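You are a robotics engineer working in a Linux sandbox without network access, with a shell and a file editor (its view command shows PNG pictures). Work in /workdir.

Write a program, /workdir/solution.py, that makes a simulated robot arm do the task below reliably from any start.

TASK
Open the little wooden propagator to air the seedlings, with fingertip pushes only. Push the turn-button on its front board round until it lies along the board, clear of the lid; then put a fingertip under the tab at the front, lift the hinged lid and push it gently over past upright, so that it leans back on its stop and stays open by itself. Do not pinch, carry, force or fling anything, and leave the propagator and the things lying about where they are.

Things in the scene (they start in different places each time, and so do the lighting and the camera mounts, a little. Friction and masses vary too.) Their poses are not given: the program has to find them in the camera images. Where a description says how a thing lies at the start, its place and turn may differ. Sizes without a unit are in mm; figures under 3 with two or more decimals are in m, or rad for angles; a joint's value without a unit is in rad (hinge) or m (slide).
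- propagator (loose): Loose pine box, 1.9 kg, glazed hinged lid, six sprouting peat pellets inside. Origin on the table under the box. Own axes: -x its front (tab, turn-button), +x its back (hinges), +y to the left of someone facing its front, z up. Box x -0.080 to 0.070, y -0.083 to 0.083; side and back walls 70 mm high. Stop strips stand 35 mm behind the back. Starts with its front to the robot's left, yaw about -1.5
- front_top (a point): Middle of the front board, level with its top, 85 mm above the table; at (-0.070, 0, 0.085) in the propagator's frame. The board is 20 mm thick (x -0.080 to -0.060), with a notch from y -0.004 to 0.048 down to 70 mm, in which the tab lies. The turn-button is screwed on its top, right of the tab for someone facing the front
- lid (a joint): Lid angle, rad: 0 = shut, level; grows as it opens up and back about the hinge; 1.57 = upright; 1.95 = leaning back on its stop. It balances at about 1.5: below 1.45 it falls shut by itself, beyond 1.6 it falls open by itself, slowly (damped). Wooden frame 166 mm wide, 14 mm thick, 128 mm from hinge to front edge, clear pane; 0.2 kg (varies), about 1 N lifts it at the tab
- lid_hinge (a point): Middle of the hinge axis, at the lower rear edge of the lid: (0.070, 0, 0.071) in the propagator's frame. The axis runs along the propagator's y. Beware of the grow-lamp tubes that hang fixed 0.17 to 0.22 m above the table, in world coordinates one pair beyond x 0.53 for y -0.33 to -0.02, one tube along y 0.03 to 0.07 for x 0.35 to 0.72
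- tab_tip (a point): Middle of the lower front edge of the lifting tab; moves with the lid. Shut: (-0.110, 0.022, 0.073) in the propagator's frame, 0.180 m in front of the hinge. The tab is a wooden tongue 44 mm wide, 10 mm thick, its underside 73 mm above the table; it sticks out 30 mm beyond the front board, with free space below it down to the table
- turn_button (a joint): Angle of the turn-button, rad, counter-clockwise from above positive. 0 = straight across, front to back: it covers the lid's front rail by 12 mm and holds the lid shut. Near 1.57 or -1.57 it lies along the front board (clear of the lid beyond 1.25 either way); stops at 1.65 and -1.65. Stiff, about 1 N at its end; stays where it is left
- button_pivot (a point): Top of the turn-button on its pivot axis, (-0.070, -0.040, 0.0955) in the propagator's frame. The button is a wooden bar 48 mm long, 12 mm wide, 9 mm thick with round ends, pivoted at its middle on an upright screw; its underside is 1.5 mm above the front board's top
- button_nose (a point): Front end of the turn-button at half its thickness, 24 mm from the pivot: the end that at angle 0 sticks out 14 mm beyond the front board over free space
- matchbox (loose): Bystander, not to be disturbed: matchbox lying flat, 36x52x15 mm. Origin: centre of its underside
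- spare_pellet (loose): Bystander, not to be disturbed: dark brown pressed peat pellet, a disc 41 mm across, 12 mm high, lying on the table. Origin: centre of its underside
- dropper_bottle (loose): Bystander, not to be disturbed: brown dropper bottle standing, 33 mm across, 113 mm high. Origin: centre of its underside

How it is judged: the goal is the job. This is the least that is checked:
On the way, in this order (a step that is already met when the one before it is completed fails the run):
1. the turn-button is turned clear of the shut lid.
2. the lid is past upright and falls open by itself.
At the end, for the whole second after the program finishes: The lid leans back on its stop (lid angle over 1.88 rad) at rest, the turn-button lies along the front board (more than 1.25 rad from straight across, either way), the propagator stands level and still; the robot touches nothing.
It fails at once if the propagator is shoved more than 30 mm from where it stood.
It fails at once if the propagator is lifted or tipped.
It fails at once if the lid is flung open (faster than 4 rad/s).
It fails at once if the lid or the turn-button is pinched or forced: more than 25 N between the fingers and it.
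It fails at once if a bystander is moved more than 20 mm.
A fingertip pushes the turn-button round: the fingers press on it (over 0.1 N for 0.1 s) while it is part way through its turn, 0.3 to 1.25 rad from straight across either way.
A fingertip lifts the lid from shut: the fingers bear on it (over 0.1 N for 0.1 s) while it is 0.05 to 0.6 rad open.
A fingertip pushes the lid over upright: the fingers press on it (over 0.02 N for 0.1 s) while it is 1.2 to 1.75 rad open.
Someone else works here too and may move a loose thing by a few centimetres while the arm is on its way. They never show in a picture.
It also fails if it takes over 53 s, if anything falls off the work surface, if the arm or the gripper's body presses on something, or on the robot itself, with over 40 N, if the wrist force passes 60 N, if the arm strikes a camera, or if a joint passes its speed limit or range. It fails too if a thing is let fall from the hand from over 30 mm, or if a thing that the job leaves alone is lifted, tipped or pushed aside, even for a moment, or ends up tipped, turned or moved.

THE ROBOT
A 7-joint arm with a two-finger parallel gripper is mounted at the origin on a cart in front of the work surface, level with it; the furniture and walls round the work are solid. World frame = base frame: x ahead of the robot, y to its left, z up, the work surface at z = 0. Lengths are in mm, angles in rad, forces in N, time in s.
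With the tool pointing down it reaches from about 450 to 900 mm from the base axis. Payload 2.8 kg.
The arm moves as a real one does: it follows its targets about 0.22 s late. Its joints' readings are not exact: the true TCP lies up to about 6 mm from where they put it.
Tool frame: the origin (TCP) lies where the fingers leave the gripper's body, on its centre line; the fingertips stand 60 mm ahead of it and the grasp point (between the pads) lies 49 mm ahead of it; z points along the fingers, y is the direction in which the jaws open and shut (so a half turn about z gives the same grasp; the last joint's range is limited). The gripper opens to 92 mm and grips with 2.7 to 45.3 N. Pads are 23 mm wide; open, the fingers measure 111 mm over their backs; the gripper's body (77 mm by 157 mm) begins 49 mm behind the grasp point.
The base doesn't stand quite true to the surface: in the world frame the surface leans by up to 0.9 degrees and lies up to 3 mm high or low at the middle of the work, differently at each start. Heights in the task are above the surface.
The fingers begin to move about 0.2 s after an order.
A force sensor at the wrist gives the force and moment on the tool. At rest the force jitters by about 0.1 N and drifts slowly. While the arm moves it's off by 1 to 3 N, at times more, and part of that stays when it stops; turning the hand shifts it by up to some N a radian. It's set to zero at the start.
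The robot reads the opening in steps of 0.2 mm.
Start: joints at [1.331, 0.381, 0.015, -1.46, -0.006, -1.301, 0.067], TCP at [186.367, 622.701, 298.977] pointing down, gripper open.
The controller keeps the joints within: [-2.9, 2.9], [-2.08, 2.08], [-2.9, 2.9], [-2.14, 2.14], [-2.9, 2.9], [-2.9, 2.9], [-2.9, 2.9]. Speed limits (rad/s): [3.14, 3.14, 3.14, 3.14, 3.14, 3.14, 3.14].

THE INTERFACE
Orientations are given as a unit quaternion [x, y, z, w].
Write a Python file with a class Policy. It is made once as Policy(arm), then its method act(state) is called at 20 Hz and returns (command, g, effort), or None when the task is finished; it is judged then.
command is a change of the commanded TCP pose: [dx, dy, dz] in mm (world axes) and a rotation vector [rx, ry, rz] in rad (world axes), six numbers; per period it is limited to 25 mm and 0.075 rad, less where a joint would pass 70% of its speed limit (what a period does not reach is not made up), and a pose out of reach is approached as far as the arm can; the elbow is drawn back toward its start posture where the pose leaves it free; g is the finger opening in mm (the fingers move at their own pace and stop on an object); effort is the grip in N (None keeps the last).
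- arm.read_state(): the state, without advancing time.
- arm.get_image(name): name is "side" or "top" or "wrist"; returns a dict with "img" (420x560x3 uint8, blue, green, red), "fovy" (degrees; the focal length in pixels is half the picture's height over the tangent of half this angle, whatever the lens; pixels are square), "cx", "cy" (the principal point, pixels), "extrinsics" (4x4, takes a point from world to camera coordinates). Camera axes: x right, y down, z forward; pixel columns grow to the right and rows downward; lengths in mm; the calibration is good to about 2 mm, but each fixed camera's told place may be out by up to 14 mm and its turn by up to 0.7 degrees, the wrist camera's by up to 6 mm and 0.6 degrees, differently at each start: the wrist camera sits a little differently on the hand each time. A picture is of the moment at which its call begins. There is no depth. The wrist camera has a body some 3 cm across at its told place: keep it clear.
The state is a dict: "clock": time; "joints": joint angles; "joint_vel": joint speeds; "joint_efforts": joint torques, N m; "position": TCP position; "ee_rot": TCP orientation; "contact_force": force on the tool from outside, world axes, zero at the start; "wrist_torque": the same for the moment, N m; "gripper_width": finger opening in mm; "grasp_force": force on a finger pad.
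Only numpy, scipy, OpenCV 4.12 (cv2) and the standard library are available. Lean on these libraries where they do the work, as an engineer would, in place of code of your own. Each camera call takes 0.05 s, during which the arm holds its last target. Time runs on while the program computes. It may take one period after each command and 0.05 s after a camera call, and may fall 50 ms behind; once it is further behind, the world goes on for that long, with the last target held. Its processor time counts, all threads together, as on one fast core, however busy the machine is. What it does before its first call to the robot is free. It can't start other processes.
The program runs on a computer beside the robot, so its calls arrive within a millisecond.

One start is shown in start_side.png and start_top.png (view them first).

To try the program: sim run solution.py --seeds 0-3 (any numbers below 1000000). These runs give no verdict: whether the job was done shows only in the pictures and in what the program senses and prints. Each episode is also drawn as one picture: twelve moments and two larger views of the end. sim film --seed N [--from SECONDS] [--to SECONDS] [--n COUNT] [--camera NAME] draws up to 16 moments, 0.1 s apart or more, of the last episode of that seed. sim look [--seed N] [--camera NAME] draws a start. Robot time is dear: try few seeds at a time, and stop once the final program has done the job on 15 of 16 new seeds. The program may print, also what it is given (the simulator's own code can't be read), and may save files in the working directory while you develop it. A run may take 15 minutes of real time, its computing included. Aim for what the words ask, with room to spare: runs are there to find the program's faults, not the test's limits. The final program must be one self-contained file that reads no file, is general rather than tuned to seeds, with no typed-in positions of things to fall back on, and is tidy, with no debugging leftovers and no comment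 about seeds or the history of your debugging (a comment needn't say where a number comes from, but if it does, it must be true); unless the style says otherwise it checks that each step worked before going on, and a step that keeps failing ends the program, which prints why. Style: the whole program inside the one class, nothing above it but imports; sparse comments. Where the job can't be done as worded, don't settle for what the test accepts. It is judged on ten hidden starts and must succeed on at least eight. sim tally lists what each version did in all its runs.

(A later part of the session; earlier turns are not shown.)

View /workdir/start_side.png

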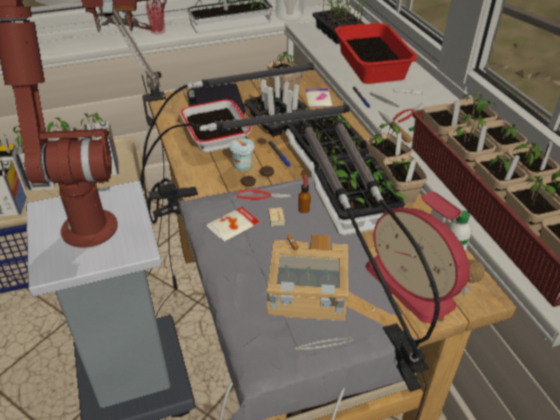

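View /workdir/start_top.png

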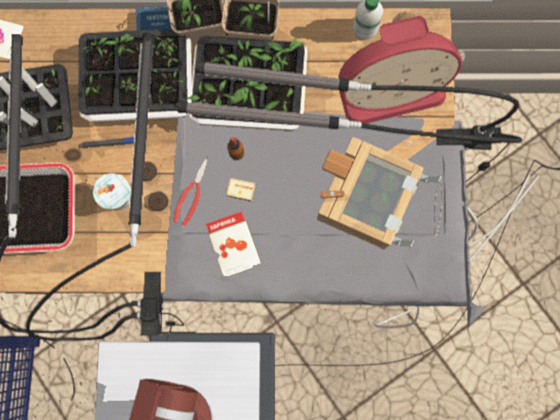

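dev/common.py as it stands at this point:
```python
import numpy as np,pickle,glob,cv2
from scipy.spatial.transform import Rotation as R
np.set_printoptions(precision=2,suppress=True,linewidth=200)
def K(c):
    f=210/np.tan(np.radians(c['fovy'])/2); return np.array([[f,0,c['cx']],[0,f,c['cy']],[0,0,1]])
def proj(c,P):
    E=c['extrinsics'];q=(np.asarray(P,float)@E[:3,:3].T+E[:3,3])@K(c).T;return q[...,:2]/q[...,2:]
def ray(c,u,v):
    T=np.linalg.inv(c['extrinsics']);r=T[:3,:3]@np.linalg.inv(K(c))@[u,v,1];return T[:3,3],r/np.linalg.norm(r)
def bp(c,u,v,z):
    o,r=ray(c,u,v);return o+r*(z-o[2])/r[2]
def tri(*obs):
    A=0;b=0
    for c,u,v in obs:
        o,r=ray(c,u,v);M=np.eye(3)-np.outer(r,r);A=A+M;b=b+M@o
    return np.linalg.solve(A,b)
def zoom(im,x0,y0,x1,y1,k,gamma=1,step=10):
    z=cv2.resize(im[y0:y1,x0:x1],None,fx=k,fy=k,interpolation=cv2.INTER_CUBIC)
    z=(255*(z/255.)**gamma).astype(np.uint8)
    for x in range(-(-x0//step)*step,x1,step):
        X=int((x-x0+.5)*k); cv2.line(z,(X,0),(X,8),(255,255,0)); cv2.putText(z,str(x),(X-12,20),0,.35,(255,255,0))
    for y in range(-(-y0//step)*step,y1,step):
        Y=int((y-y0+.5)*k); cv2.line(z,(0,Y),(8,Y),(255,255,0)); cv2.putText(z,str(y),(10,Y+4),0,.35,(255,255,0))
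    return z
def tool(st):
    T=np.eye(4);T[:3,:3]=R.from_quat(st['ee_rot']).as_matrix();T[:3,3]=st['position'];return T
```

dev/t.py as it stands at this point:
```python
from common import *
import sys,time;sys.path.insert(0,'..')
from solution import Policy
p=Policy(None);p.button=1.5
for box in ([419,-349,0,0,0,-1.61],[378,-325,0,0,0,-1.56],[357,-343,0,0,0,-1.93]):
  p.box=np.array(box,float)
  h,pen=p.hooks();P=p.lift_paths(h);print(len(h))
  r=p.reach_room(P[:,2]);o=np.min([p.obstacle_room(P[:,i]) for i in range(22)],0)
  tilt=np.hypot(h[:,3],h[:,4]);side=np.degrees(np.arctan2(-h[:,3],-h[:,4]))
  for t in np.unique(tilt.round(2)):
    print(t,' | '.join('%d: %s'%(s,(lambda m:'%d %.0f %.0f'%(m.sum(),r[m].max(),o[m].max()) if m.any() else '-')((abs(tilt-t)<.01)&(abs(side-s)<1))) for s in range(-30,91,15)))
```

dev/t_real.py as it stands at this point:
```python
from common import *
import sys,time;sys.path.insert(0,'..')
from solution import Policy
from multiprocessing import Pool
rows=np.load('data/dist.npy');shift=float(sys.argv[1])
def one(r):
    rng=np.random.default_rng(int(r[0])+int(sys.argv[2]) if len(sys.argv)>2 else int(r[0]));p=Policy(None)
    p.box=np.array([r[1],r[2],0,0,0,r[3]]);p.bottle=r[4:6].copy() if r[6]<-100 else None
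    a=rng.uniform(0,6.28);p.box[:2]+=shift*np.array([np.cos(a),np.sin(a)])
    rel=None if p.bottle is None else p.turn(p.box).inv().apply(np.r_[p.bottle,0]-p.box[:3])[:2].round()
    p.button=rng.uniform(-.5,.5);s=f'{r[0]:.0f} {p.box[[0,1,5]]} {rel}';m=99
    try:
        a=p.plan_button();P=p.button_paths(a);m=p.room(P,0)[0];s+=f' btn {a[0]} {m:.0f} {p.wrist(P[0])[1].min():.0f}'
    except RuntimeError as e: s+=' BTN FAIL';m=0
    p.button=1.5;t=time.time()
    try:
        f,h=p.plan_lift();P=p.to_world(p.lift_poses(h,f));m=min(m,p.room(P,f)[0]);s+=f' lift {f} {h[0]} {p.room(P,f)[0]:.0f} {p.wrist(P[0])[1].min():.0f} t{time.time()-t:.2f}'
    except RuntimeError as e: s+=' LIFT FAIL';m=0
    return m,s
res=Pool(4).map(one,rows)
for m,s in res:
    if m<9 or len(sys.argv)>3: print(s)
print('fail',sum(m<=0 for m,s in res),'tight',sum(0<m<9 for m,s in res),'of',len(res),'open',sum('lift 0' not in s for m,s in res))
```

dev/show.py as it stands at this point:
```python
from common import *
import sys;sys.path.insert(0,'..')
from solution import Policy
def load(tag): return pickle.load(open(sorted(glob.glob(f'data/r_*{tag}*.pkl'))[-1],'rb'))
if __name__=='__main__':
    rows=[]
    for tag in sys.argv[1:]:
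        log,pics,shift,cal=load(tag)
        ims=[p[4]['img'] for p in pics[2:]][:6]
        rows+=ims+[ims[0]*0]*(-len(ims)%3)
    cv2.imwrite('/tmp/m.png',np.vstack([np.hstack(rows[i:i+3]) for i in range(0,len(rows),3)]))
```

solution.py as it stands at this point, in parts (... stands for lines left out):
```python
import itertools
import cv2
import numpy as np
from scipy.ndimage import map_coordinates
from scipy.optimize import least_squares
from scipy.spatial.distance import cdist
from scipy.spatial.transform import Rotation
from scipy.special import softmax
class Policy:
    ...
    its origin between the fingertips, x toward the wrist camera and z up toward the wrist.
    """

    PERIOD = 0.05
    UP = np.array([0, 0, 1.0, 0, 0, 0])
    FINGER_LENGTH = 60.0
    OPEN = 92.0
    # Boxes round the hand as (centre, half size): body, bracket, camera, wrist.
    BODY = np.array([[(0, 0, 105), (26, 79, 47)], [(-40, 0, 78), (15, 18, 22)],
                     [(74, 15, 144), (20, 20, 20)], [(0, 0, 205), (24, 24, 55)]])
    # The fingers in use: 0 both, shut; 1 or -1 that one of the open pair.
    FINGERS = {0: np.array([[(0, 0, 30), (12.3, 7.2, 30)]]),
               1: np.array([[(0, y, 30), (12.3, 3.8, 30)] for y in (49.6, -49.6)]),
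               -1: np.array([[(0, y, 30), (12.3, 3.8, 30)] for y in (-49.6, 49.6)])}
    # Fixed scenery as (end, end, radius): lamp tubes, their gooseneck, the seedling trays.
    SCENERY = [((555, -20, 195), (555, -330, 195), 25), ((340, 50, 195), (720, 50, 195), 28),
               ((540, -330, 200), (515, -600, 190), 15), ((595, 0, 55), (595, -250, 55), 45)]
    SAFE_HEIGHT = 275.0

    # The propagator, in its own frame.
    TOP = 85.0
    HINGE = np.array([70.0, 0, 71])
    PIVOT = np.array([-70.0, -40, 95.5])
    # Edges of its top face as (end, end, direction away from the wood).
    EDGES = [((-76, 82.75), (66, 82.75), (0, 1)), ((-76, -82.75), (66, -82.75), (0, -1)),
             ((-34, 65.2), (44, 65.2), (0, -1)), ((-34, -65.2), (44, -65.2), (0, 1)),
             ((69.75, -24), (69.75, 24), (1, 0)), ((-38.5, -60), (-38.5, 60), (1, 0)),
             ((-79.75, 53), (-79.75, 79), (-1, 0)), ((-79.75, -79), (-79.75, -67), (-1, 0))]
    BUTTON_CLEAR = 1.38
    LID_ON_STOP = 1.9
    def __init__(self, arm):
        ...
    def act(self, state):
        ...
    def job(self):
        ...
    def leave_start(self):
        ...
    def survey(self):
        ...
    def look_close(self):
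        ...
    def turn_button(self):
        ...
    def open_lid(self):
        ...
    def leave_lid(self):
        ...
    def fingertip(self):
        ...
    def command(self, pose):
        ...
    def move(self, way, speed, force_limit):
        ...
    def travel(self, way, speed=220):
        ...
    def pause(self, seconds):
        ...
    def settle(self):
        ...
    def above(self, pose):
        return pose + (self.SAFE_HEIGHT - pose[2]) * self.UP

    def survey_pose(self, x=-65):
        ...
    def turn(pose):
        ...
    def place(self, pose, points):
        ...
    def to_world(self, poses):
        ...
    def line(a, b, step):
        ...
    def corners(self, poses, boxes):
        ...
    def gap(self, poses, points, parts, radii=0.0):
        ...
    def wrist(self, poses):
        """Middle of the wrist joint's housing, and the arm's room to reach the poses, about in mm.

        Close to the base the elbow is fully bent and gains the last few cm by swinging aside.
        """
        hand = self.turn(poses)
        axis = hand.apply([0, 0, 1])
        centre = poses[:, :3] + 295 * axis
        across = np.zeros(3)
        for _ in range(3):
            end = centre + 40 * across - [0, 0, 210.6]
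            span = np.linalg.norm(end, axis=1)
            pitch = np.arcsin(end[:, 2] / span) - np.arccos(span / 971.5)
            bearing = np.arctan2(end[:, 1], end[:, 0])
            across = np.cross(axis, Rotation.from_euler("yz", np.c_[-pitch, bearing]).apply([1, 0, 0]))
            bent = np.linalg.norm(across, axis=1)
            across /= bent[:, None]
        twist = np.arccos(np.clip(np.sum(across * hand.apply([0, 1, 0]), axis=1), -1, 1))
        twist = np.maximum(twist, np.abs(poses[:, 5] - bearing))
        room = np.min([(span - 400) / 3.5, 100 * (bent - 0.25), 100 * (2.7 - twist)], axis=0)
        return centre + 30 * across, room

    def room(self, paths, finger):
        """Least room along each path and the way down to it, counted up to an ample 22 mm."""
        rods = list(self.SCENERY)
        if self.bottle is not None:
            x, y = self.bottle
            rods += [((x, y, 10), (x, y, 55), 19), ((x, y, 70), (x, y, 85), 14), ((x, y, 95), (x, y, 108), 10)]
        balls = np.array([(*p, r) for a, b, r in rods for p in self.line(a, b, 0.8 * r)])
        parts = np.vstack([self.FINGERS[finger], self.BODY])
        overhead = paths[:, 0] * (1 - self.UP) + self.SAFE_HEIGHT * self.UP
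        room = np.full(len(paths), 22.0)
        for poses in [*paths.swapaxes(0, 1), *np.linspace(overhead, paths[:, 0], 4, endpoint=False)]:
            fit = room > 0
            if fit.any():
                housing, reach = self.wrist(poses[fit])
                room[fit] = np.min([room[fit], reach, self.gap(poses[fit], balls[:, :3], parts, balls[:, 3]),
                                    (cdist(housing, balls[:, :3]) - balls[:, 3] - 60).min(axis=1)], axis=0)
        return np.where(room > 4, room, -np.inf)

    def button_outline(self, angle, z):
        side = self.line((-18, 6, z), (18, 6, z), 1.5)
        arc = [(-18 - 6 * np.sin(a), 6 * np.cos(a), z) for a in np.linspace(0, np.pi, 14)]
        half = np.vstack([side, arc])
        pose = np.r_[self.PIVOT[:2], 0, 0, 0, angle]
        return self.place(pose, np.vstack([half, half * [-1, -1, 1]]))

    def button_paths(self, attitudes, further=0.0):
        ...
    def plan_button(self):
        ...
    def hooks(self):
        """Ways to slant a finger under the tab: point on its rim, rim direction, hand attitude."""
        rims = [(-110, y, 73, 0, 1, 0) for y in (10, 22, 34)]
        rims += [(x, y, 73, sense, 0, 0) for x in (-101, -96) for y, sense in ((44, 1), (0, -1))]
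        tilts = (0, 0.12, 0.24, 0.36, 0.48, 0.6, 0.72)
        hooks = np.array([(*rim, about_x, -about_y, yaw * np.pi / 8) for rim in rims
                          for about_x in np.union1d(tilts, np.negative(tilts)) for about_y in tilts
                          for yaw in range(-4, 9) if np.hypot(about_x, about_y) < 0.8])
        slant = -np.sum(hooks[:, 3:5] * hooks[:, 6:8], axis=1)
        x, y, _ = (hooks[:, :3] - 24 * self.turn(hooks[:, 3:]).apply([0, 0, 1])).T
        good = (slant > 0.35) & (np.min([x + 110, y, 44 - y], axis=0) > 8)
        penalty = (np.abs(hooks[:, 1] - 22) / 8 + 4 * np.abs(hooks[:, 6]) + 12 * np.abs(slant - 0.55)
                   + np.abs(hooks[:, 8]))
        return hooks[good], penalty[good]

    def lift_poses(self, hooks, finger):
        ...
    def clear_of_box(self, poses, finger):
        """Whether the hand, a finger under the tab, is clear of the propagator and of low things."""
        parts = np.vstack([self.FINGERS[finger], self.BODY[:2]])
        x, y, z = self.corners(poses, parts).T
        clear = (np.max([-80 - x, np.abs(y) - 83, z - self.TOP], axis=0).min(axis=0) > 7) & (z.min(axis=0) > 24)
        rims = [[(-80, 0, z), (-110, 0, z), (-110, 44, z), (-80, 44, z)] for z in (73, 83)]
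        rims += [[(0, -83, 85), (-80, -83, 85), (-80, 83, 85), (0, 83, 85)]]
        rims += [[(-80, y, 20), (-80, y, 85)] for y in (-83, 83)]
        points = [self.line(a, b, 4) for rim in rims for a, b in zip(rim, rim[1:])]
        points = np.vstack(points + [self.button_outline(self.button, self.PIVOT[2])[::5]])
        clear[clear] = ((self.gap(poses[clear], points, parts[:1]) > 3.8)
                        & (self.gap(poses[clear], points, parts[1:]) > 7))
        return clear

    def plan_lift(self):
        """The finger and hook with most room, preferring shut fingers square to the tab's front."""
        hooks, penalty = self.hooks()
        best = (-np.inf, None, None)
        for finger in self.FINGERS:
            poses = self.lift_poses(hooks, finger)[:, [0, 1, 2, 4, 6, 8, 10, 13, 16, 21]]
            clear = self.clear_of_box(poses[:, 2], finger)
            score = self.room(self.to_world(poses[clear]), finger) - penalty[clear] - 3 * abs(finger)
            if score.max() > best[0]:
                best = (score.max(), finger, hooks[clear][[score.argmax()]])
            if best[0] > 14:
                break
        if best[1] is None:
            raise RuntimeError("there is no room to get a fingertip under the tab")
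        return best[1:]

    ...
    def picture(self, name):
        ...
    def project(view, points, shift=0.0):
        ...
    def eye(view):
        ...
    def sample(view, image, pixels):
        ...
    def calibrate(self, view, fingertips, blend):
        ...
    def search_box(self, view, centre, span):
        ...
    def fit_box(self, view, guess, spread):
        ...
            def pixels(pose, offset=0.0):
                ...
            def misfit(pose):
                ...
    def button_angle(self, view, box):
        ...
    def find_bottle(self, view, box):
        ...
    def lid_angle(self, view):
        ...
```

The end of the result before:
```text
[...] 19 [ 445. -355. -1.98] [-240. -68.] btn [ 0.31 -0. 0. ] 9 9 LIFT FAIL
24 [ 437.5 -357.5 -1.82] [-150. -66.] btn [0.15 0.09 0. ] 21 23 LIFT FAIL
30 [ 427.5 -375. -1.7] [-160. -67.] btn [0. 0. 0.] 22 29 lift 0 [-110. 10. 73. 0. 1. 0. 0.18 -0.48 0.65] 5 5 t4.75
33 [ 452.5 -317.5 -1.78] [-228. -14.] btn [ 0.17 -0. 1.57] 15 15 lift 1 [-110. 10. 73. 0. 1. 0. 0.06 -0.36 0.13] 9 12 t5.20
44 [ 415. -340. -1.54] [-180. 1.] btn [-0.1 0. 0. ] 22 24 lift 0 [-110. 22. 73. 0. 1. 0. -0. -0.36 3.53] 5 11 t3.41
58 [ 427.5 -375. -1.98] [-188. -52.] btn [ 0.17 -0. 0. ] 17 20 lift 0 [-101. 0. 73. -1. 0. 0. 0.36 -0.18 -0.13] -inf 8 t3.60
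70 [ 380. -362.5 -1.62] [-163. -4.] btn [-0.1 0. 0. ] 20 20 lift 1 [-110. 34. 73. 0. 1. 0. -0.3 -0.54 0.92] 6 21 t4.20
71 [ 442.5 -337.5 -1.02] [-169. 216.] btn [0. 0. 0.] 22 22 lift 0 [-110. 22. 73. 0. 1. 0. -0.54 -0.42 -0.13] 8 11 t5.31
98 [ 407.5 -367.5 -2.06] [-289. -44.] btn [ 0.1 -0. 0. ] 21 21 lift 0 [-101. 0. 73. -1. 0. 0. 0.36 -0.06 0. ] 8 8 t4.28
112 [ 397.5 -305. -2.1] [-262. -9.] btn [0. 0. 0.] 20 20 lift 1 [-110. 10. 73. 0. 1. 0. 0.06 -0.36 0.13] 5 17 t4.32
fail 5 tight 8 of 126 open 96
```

```bash
cd /workdir/dev; cat > t.py <<'E'
from common import *
import itertools
log,pics=pickle.load(open(sorted(glob.glob('data/p1_*'))[-1],'rb'))
out=[]
for i,n,(x0,y0) in ((0,'top',(80,20)),(6,'top',(250,100)),(8,'top',(200,160)),(3,'side',(230,70)),(6,'side',(240,60)),(5,'top',(220,110))):
    st,d=pics[i];T=tool(st);c=d[n];z=zoom(c['img'],x0,y0,x0+170,y0+170,4,.7)
    off={'top':np.array([0.,0]),'side':np.array([0.,0])}[n]
    w=st['gripper_width']/2
    for lo,hi in (((-25,-78.5,-90),(25,78.5,0)),((-52,-15,-35),(-25,15,-5)),((-12,w,0),(12,w+7,60)),((-12,-w-7,0),(12,-w,60)),((-20,-20,-235),(20,20,-90))):
        P=np.array(list(itertools.product(*zip(lo,hi))));q=(proj(c,P@T[:3,:3].T+T[:3,3])+off-[x0,y0]+.5)*4
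        for a,b in itertools.combinations(range(8),2):
            if bin(a^b).count('1')==1: cv2.line(z,tuple(q[a].astype(int)),tuple(q[b].astype(int)),(0,255,0),1)
    out.append(z)
cv2.imwrite('/tmp/m.png',np.vstack([np.hstack(out[:3]),np.hstack(out[3:])]))
E
python3 t.py
```

View /tmp/m.png

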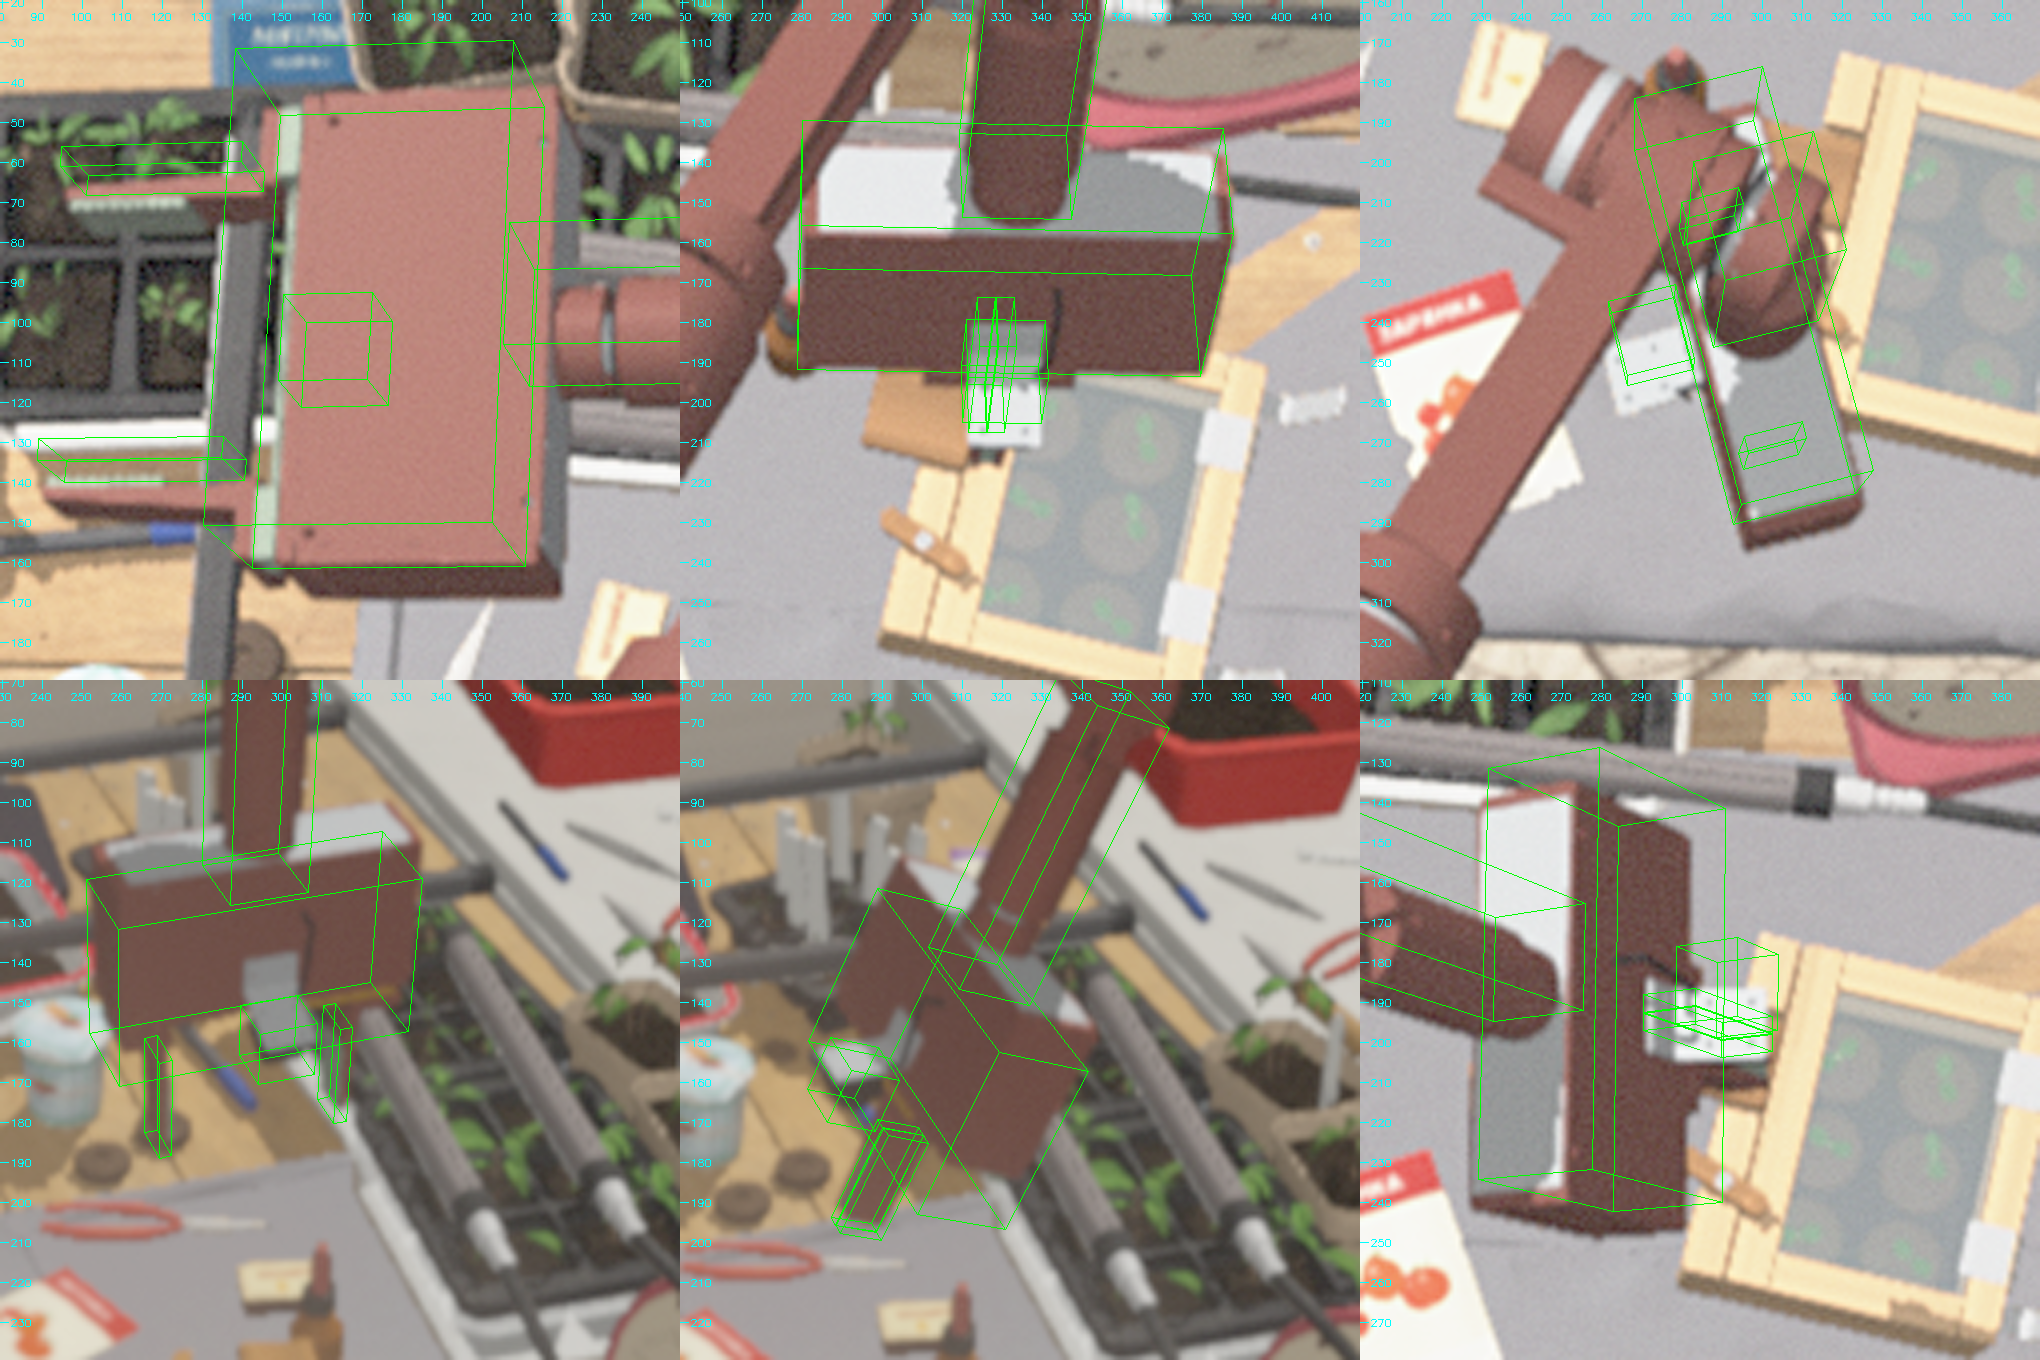

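```bash
cd /workdir; python3 - <<'E'
s=open('solution.py').read()
def between(a,b,new):
    global s
    i=s.index(a);j=s.index(b,i);s=s[:i]+new+s[j:]
def rep(a,b):
    global s
    assert s.count(a)==1,a;s=s.replace(a,b)
between('    # Boxes round the hand','    # The fingers in use','''    # The hand as boxes (centre, half size): body and bracket; as balls: camera and wrist.
    BODY = np.array([[(0, 0, 110), (23, 79, 50)], [(-40, 0, 92), (16, 16, 20)]])
    BALLS = np.array([(74, 15, 144, 19)] + [(0, 0, z, 23) for z in (170, 195, 220, 245)])
''')
between('    SCENERY =','    SAFE_HEIGHT','''    SCENERY = [((565, -20, 188), (540, -310, 197), 15), ((340, 50, 195), (720, 50, 195), 28),
               ((540, -320, 197), (515, -600, 190), 11), ((600, 0, 55), (600, -250, 55), 45)]
''')
between('        balls = np.array([(*p, r)','    def button_outline','''        balls = np.array([(*p, r) for a, b, r in rods for p in self.line(a, b, 0.8 * r)])
        centres, radii = balls[:, :3], balls[:, 3]
        parts = np.vstack([self.FINGERS[finger], self.BODY])
        overhead = paths[:, 0] * (1 - self.UP) + self.SAFE_HEIGHT * self.UP
        room = np.full(len(paths), 22.0)
        for poses in [*paths.swapaxes(0, 1), *np.linspace(overhead, paths[:, 0], 6, endpoint=False)]:
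            fit = room > 0
            if not fit.any():
                break
            poses = poses[fit]
            housing, reach = self.wrist(poses)
            hand = self.turn(poses)
            rounds = [(housing, 60)] + [(poses[:, :3] + hand.apply(ball[:3]), ball[3]) for ball in self.BALLS]
            room[fit] = np.min([room[fit], reach, self.gap(poses, centres, parts, radii)]
                               + [(cdist(at, centres) - radii).min(axis=1) - r for at, r in rounds], axis=0)
        return np.where(room > 2, room, -np.inf)

''')
rep('self.BODY[:2]','self.BODY')
rep('100 * (2.7 - twist)','100 * (2.8 - twist)')
rep('for yaw in range(-4, 9) if','for yaw in range(-4, 11) if')
rep('[:, [0, 1, 2, 4, 6, 8, 10, 13, 16, 21]]','[:, np.r_[2, 1, 0, 4:13, 14:22:3]]')
rep('self.clear_of_box(poses[:, 2], finger)','self.clear_of_box(poses[:, 2], finger)')
rep('[:, np.r_[2, 1, 0, 4:13, 14:22:3]]','[:, np.r_[0:12, 12:22:3]]')
open('solution.py','w').write(s)
E
cd dev; sed -i 's/rows=np.load(.data\/dist.npy.);/rows=np.load("data\/dist.npy");rows[:,[1,4]]+=11;rows[:,[2,5]]-=18;/' t_real.py;  OMP_NUM_THREADS=1 python3 t_real.py 0 | sed 's/  */ /g'
```

```text
11 [ 408.5 -343. -1.78] [-151. 44.] btn [0. 0. 0.] 21 21 lift 0 [-110. 10. 73. 0. 1. 0. 0.12 -0.6 1.57] 5 6 t0.65
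15 [ 453.5 -408. -1.98] [-289. -32.] btn [ 0.17 -0. 1.57] 17 31 LIFT FAIL
19 [ 456. -373. -1.98] [-240. -68.] btn [ 0.17 -0. 1.57] 19 26 LIFT FAIL
24 [ 448.5 -375.5 -1.82] [-150. -66.] btn [ 0.17 -0. 1.57] 22 22 LIFT FAIL
33 [ 463.5 -335.5 -1.78] [-228. -14.] btn [ 0.17 -0. 1.57] 20 20 LIFT FAIL
44 [ 426. -358. -1.54] [-180. 1.] btn [0. 0. 0.] 22 24 lift -1 [-101. 0. 73. -1. 0. 0. 0.6 0. 0. ] 8 8 t0.92
58 [ 438.5 -393. -1.98] [-188. -52.] btn [ 0.17 -0. 1.57] 22 25 LIFT FAIL
66 [ 461. -408. -1.74] [-308. 12.] btn [ 0.17 -0. 1.57] 22 30 lift 0 [-101. 0. 73. -1. 0. 0. 0.6 0. 0. ] 5 5 t0.44
75 [ 473.5 -350.5 -1.66] [-224. 28.] btn [ 0.17 -0. 1.57] 22 23 lift 1 [-110. 10. 73. 0. 1. 0. -0. -0.6 0. ] 8 12 t0.49
93 [ 443.5 -375.5 -1.82] [-307. 31.] btn [ 0.1 -0. 1.57] 20 27 lift 0 [-101. 0. 73. -1. 0. 0. 0.36 0. 0. ] 4 13 t0.54
98 [ 418.5 -385.5 -2.06] [-289. -44.] btn [ 0.1 -0. 1.57] 22 27 lift 0 [-101. 0. 73. -1. 0. 0. 0.36 0. 0. ] 3 9 t0.48
112 [ 408.5 -323. -2.1] [-262. -9.] btn [0.05 0.09 0. ] 21 22 lift 0 [-101. 0. 73. -1. 0. 0. 0.36 0. 0. ] 5 5 t0.45
fail 5 tight 7 of 126 open 76
```

```bash
cd /workdir/dev; cat > t.py <<'E'
from common import *
import sys;sys.path.insert(0,'..')
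from solution import Policy
from scipy.spatial.distance import cdist
rows=np.load("data/dist.npy");rows[:,[1,4]]+=11;rows[:,[2,5]]-=18
p=Policy(None);p.button=1.5
for sd in (15,19,24,33,58):
    r=rows[rows[:,0]==sd][0];p.box=np.array([r[1],r[2],0,0,0,r[3]]);x,y=r[4:6];print(sd,p.box)
    H,pen=p.hooks();res=[]
    for f in p.FINGERS:
        P=p.lift_poses(H,f);ok=p.clear_of_box(P[:,2],f);P=p.to_world(P[ok]);h=H[ok];n=len(P)
        Q=P.reshape(-1,6);reach=p.wrist(Q)[1].reshape(n,-1).min(1);out=[reach]
        for rods in (p.SCENERY,[((x, y, 10), (x, y, 55), 19), ((x, y, 70), (x, y, 85), 14), ((x, y, 95), (x, y, 108), 10)]):
            B=np.array([(*q,r) for a,b,r in rods for q in p.line(a,b,r)])
            out.append(p.gap(Q,B[:,:3],np.vstack([p.FINGERS[f],p.BODY]),B[:,3]).reshape(n,-1).min(1))
            out.append(((cdist(Q[:,:3]+p.turn(Q).apply([74,15,144]),B[:,:3])-B[:,3]).min(1)-19).reshape(n,-1).min(1))
        out=np.array(out).T
        res+=[(o.min(),f,hh[[0,1,6,7,8]],o) for o,hh in zip(out,h)]
    for x in sorted(res,key=lambda x:-x[0])[:5]: print('  ',*x[1:])
E
python3 t.py
```

```text
15 [ 453.5  -408.      0.      0.      0.     -1.98]
   1 [-110.     10.      0.36   -0.48    1.96] [ 27.64  -6.84  -3.    85.9  136.75]
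   0 [-110.     10.      0.36   -0.6     1.96] [22.82 -6.86 -6.59 17.8  76.77]
   0 [-110.     10.      0.24   -0.36    1.96] [ 32.9   -8.08   3.93  50.25 104.91]
   1 [-110.     10.      0.36   -0.6     1.96] [ 27.25  -8.42   2.17  70.57 124.92]
   0 [-110.     10.      0.36   -0.36    1.96] [22.15 -1.34 -8.46 46.78 97.39]
19 [ 456.   -373.      0.      0.      0.     -1.98]
   1 [-110.     10.      0.36   -0.48    1.96] [ 25.35  -6.89  -2.94  56.76 133.21]
   0 [-110.     10.      0.36   -0.48    1.96] [20.81 -6.89 -7.91  3.76 94.53]
   0 [-110.     10.      0.36   -0.6     1.96] [22.09 -8.51 -6.18 -7.32 90.3 ]
   0 [-110.     10.      0.36   -0.36    1.96] [20.33 -3.95 -8.57 15.02 99.77]
   1 [-110.     10.      0.36   -0.6     1.96] [ 25.7   -9.97   1.84  44.19 125.74]
24 [ 448.5  -375.5     0.      0.      0.     -1.82]
   0 [-101.      0.      0.36    0.      0.  ] [ 12.74  -0.04  83.8    0.03 104.59]
   0 [-101.      0.      0.48    0.      0.  ] [  1.21   5.19  96.69  -0.13 101.06]
   0 [-96.     0.     0.36  -0.12   0.  ] [ 5.91 -2.11 81.01  0.1  99.78]
   0 [-101.     0.     0.6    0.     0. ] [ -4.59  12.95 108.79  -3.44  97.53]
   0 [-101.      0.      0.36   -0.12    0.  ] [ 5.86 -3.5  79.48 -4.87 95.89]
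33 [ 463.5  -335.5     0.      0.      0.     -1.78]
   0 [-101.      0.      0.48    0.      0.  ] [ -1.06  -1.62  84.03  48.87 173.76]
   0 [-110.     10.     -0.     -0.36    1.57] [35.82 -3.58 -3.23 -2.94 96.71]
   1 [-110.     10.     -0.     -0.36    0.  ] [ 21.4   -4.31  53.08  16.64 129.89]
   -1 [-110.     10.     -0.     -0.36    3.14] [21.4  -4.31 63.5  47.88 24.28]
   1 [-110.     10.     -0.     -0.6     1.57] [ 33.8   -2.19  -4.75  29.56 114.77]
58 [ 438.5  -393.      0.      0.      0.     -1.98]
   1 [-110.     10.      0.24   -0.6     1.96] [ 33.12  -2.45   1.55  14.95 114.63]
   1 [-110.     22.      0.36   -0.6     1.96] [ 25.42  -3.45  -2.12  15.85 114.4 ]
   0 [-101.      0.      0.48    0.      0.  ] [ -3.67  -3.48  99.16   9.1  133.64]
   0 [-110.     22.      0.24   -0.36    1.96] [ 32.2   -4.12  -0.35   8.77 104.25]
   0 [-110.     10.      0.24   -0.6     1.96] [28.26 -1.72 -4.15 -1.55 92.7 ]
```

```bash
cd /workdir; python3 - <<'E'
s=open('solution.py').read()
def rep(a,b):
    global s
    assert s.count(a)==1,a;s=s.replace(a,b)
rep('''            across /= bent[:, None]
''','''            left = np.c_[-np.sin(bearing), np.cos(bearing), 0 * bearing]
            across = across * np.sign(np.sum(across * left, axis=1))[:, None] + 0.15 * left
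            across /= np.linalg.norm(across, axis=1)[:, None]
''')
rep('100 * (bent - 0.25)','7 + 35 * bent')
open('solution.py','w').write(s)
E
cd dev; OMP_NUM_THREADS=1 python3 t_real.py 0 | sed 's/  */ /g'; cd ..; python3 dev/mk.py; sim run dev/dbg.py --seeds 2-4
```

```text
11 [ 408.5 -343. -1.78] [-151. 44.] btn [0. 0. 0.] 21 21 lift 0 [-110. 10. 73. 0. 1. 0. 0.12 -0.6 1.57] 5 7 t0.49
15 [ 453.5 -408. -1.98] [-289. -32.] btn [ 0.17 -0. 1.57] 17 30 LIFT FAIL
19 [ 456. -373. -1.98] [-240. -68.] btn [ 0.17 -0. 1.57] 19 26 LIFT FAIL
24 [ 448.5 -375.5 -1.82] [-150. -66.] btn [ 0.17 -0. 1.57] 22 22 LIFT FAIL
33 [ 463.5 -335.5 -1.78] [-228. -14.] btn [ 0.17 -0. 1.57] 20 20 LIFT FAIL
44 [ 426. -358. -1.54] [-180. 1.] btn [0. 0. 0.] 22 24 lift 0 [-110. 22. 73. 0. 1. 0. 0.12 -0.36 3.53] 5 8 t0.48
58 [ 438.5 -393. -1.98] [-188. -52.] btn [ 0.17 -0. 1.57] 22 25 LIFT FAIL
66 [ 461. -408. -1.74] [-308. 12.] btn [ 0.17 -0. 1.57] 22 30 lift 0 [-101. 0. 73. -1. 0. 0. 0.6 0. 0. ] 8 9 t0.53
75 [ 473.5 -350.5 -1.66] [-224. 28.] btn [ 0.17 -0. 1.57] 22 23 lift 1 [-110. 10. 73. 0. 1. 0. -0. -0.6 0. ] 8 13 t0.69
93 [ 443.5 -375.5 -1.82] [-307. 31.] btn [ 0.1 -0. 1.57] 20 27 lift 0 [-101. 0. 73. -1. 0. 0. 0.48 0. 0. ] 7 7 t0.49
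98 [ 418.5 -385.5 -2.06] [-289. -44.] btn [ 0.1 -0. 1.57] 22 27 lift 0 [-101. 0. 73. -1. 0. 0. 0.48 0. 0. ] 5 5 t0.46
112 [ 408.5 -323. -2.1] [-262. -9.] btn [0.05 0.09 0. ] 21 21 lift 0 [-101. 0. 73. -1. 0. 0. 0.36 -0.36 0. ] 5 5 t0.43
fail 5 tight 7 of 126 open 73
seed 2: ran (36.63 s, 0.33 s of it while the program computed)
  peaks (forces smoothed over 0.04 s; joint_speed as a share of its limit): {'wrist_N': 2.11, 'joint_speed': 0.53}
  printed:
    5.5 shift [1.97 5.93 1.92]
    6.2 fit (array([ 436.75, -383.64,   -0.36,    0.  ,    0.  ,   -1.63]), np.float64(0.1)) [-0.75  1.36 -0.36  0.    0.   -0.01]
    6.2 bottle [-291.24   83.4     0.37]
    6.2 btn [[0. 0. 0.]] [22.] 30.0
    9.5 fit (array([ 436.61, -382.16,    0.87,    0.  ,   -0.  ,   -1.63]), np.float64(0.1)) [-0.14  1.48  1.23  0.   -0.    0.  ]
    10.7 move 20 4 True maxF 1.3 j4 -1.93
    13.1 move 18 6 True maxF 2.5 j4 -2.00
    15.1 fit (array([ 436.65, -382.43,    1.1 ,    0.  ,   -0.01,   -1.63]), np.float64(1.51)) [ 0.04 -0.28  0.23 -0.   -0.   -0.  ]
    18.3 fit (array([ 436.6 , -384.  ,    0.67,    0.  ,   -0.  ,   -1.63]), np.float64(1.5)) [-0.05  0.93  0.67  0.   -0.   -0.01]
    18.3 bottle [-292.19   83.16   -0.81]
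    18.3 lift (1, array([[-110.  ,   22.  ,   73.  ,    0.  ,    1.  ,    0.  ,   -0.12,   -0.48,    0.  ]])) [17.57] 18.0
    21.7 fit (array([ 436.76, -382.22,    0.81,    0.  ,   -0.  ,   -1.63]), np.float64(1.51)) [ 0.26  0.58 -1.32  0.    0.    0.  ]
    24.3 move 30 4 True maxF 1.0 j4 -2.12
    31.0 move 50 5 True maxF 2.2 j4 -2.12
    34.7 lid 1.94
    35.3 lid 1.94
    Done: the lid leans on its stop.
    tag 1799220002343
seed 3: ran (37.18 s, 0.28 s of it while the program computed)
  peaks (forces smoothed over 0.04 s; joint_speed as a share of its limit): {'wrist_N': 3.03, 'joint_speed': 0.56}
  printed:
    5.5 shift [ 1.06  2.12 -2.44]
    6.2 fit (array([ 417.8 , -370.7 ,   -2.21,    0.01,   -0.  ,   -1.2 ]), np.float64(-0.39)) [ 0.3  -0.7  -2.21  0.01 -0.   -0.02]
    6.2 bottle None
    6.2 btn [[0. 0. 0.]] [22.] 22.0
    9.4 fit (array([ 419.93, -371.46,    0.94,    0.  ,   -0.01,   -1.2 ]), np.float64(-0.4)) [ 2.13 -0.76  3.15 -0.   -0.01  0.01]
    10.6 move 20 4 True maxF 1.4 j4 -2.05
    12.6 move 18 6 True maxF 1.9 j4 -2.05
    14.6 fit (array([ 419.72, -371.55,    0.82,    0.  ,   -0.  ,   -1.2 ]), np.float64(-1.51)) [-0.21 -0.09 -0.12 -0.    0.   -0.  ]
    17.8 fit (array([ 417.7 , -371.79,   -1.74,    0.  ,   -0.  ,   -1.2 ]), np.float64(-1.49)) [ 0.49 -0.24 -1.74  0.   -0.    0.02]
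    17.8 bottle None
    17.8 lift (0, array([[-110.  ,   22.  ,   73.  ,    0.  ,    1.  ,    0.  ,   -0.48,   -0.48,    0.  ]])) [15.73] 16.0
    21.4 fit (array([ 419.72, -371.75,   -2.59,    0.01,   -0.01,   -1.21]), np.float64(-1.49)) [ 0.1   0.89 -3.88  0.02 -0.   -0.01]
    24.0 move 30 4 True maxF 0.8 j4 -2.12
    30.7 move 50 5 True maxF 3.4 j4 -2.12
    34.5 lid 0.0
    Stopped at 35.8 s: the propagator is not in the picture
    tag 1799220002366
seed 4: ran (6.65 s)
  peaks (forces smoothed over 0.04 s; joint_speed as a share of its limit): {'wrist_N': 1.55, 'joint_speed': 0.3}
  printed:
    Stopped at 5.3 s: the wrist camera cannot make out the fingertips
    tag 1799220002360
seed 2 drawn, picture: /workdir/pics/film_8_2.png
seed 3 drawn, picture: /workdir/pics/film_8_3.png
seed 4 drawn, picture: /workdir/pics/film_8_4.png
3 run
```

View /workdir/pics/film_8_2.png

```bash
cd /workdir/dev; python3 show.py 2366; cp /tmp/m.png /tmp/m1.png; cat > t.py <<'E'
from show import *
o=[]
for t in ('2360','2366','2343','1319'):
    b=load(t)[3][1];r=(b[...,2]-b[...,1])/(b[...,2]+b[...,1]+1);print(np.median(r[:200]),np.percentile(r[340:],90))
    o.append(np.hstack([np.uint8(b),cv2.cvtColor(np.uint8(np.clip(r*500,0,255)),8)])[200:])
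cv2.imwrite('/tmp/m2.png',np.vstack(o))
E
python3 t.py; cd ..; sim film --seed 3 --from 22 --to 35 --n 16
```

View /tmp/m1.png

View /tmp/m2.png

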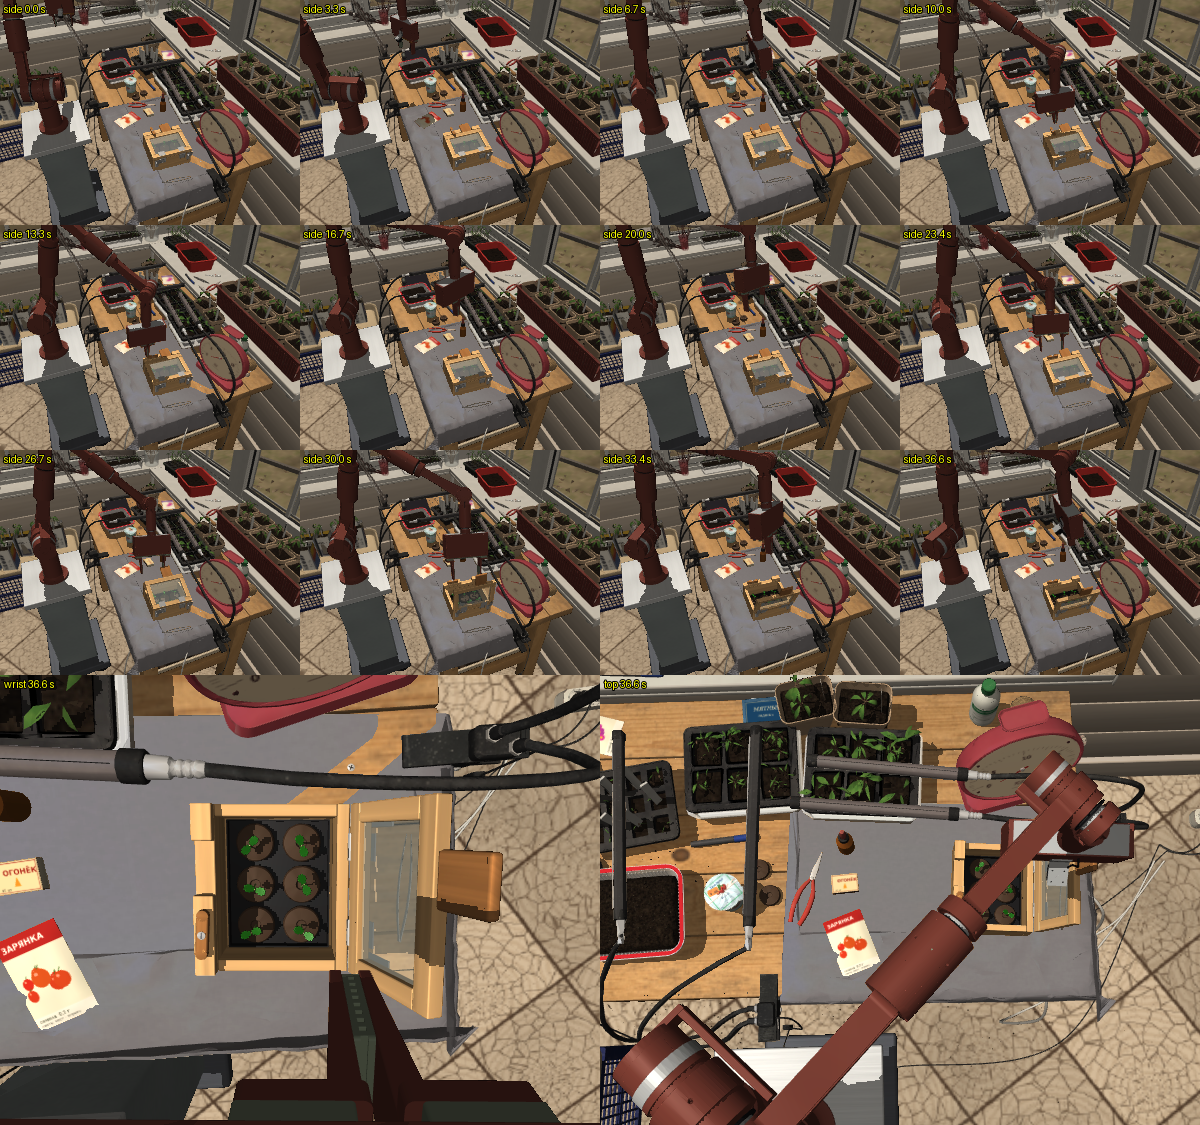

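```text
0.06077923 0.3569893
0.07013716 0.32422587
0.076124564 0.3471639
0.0498615 0.36462876
picture: /workdir/pics/part_0_3.png
```

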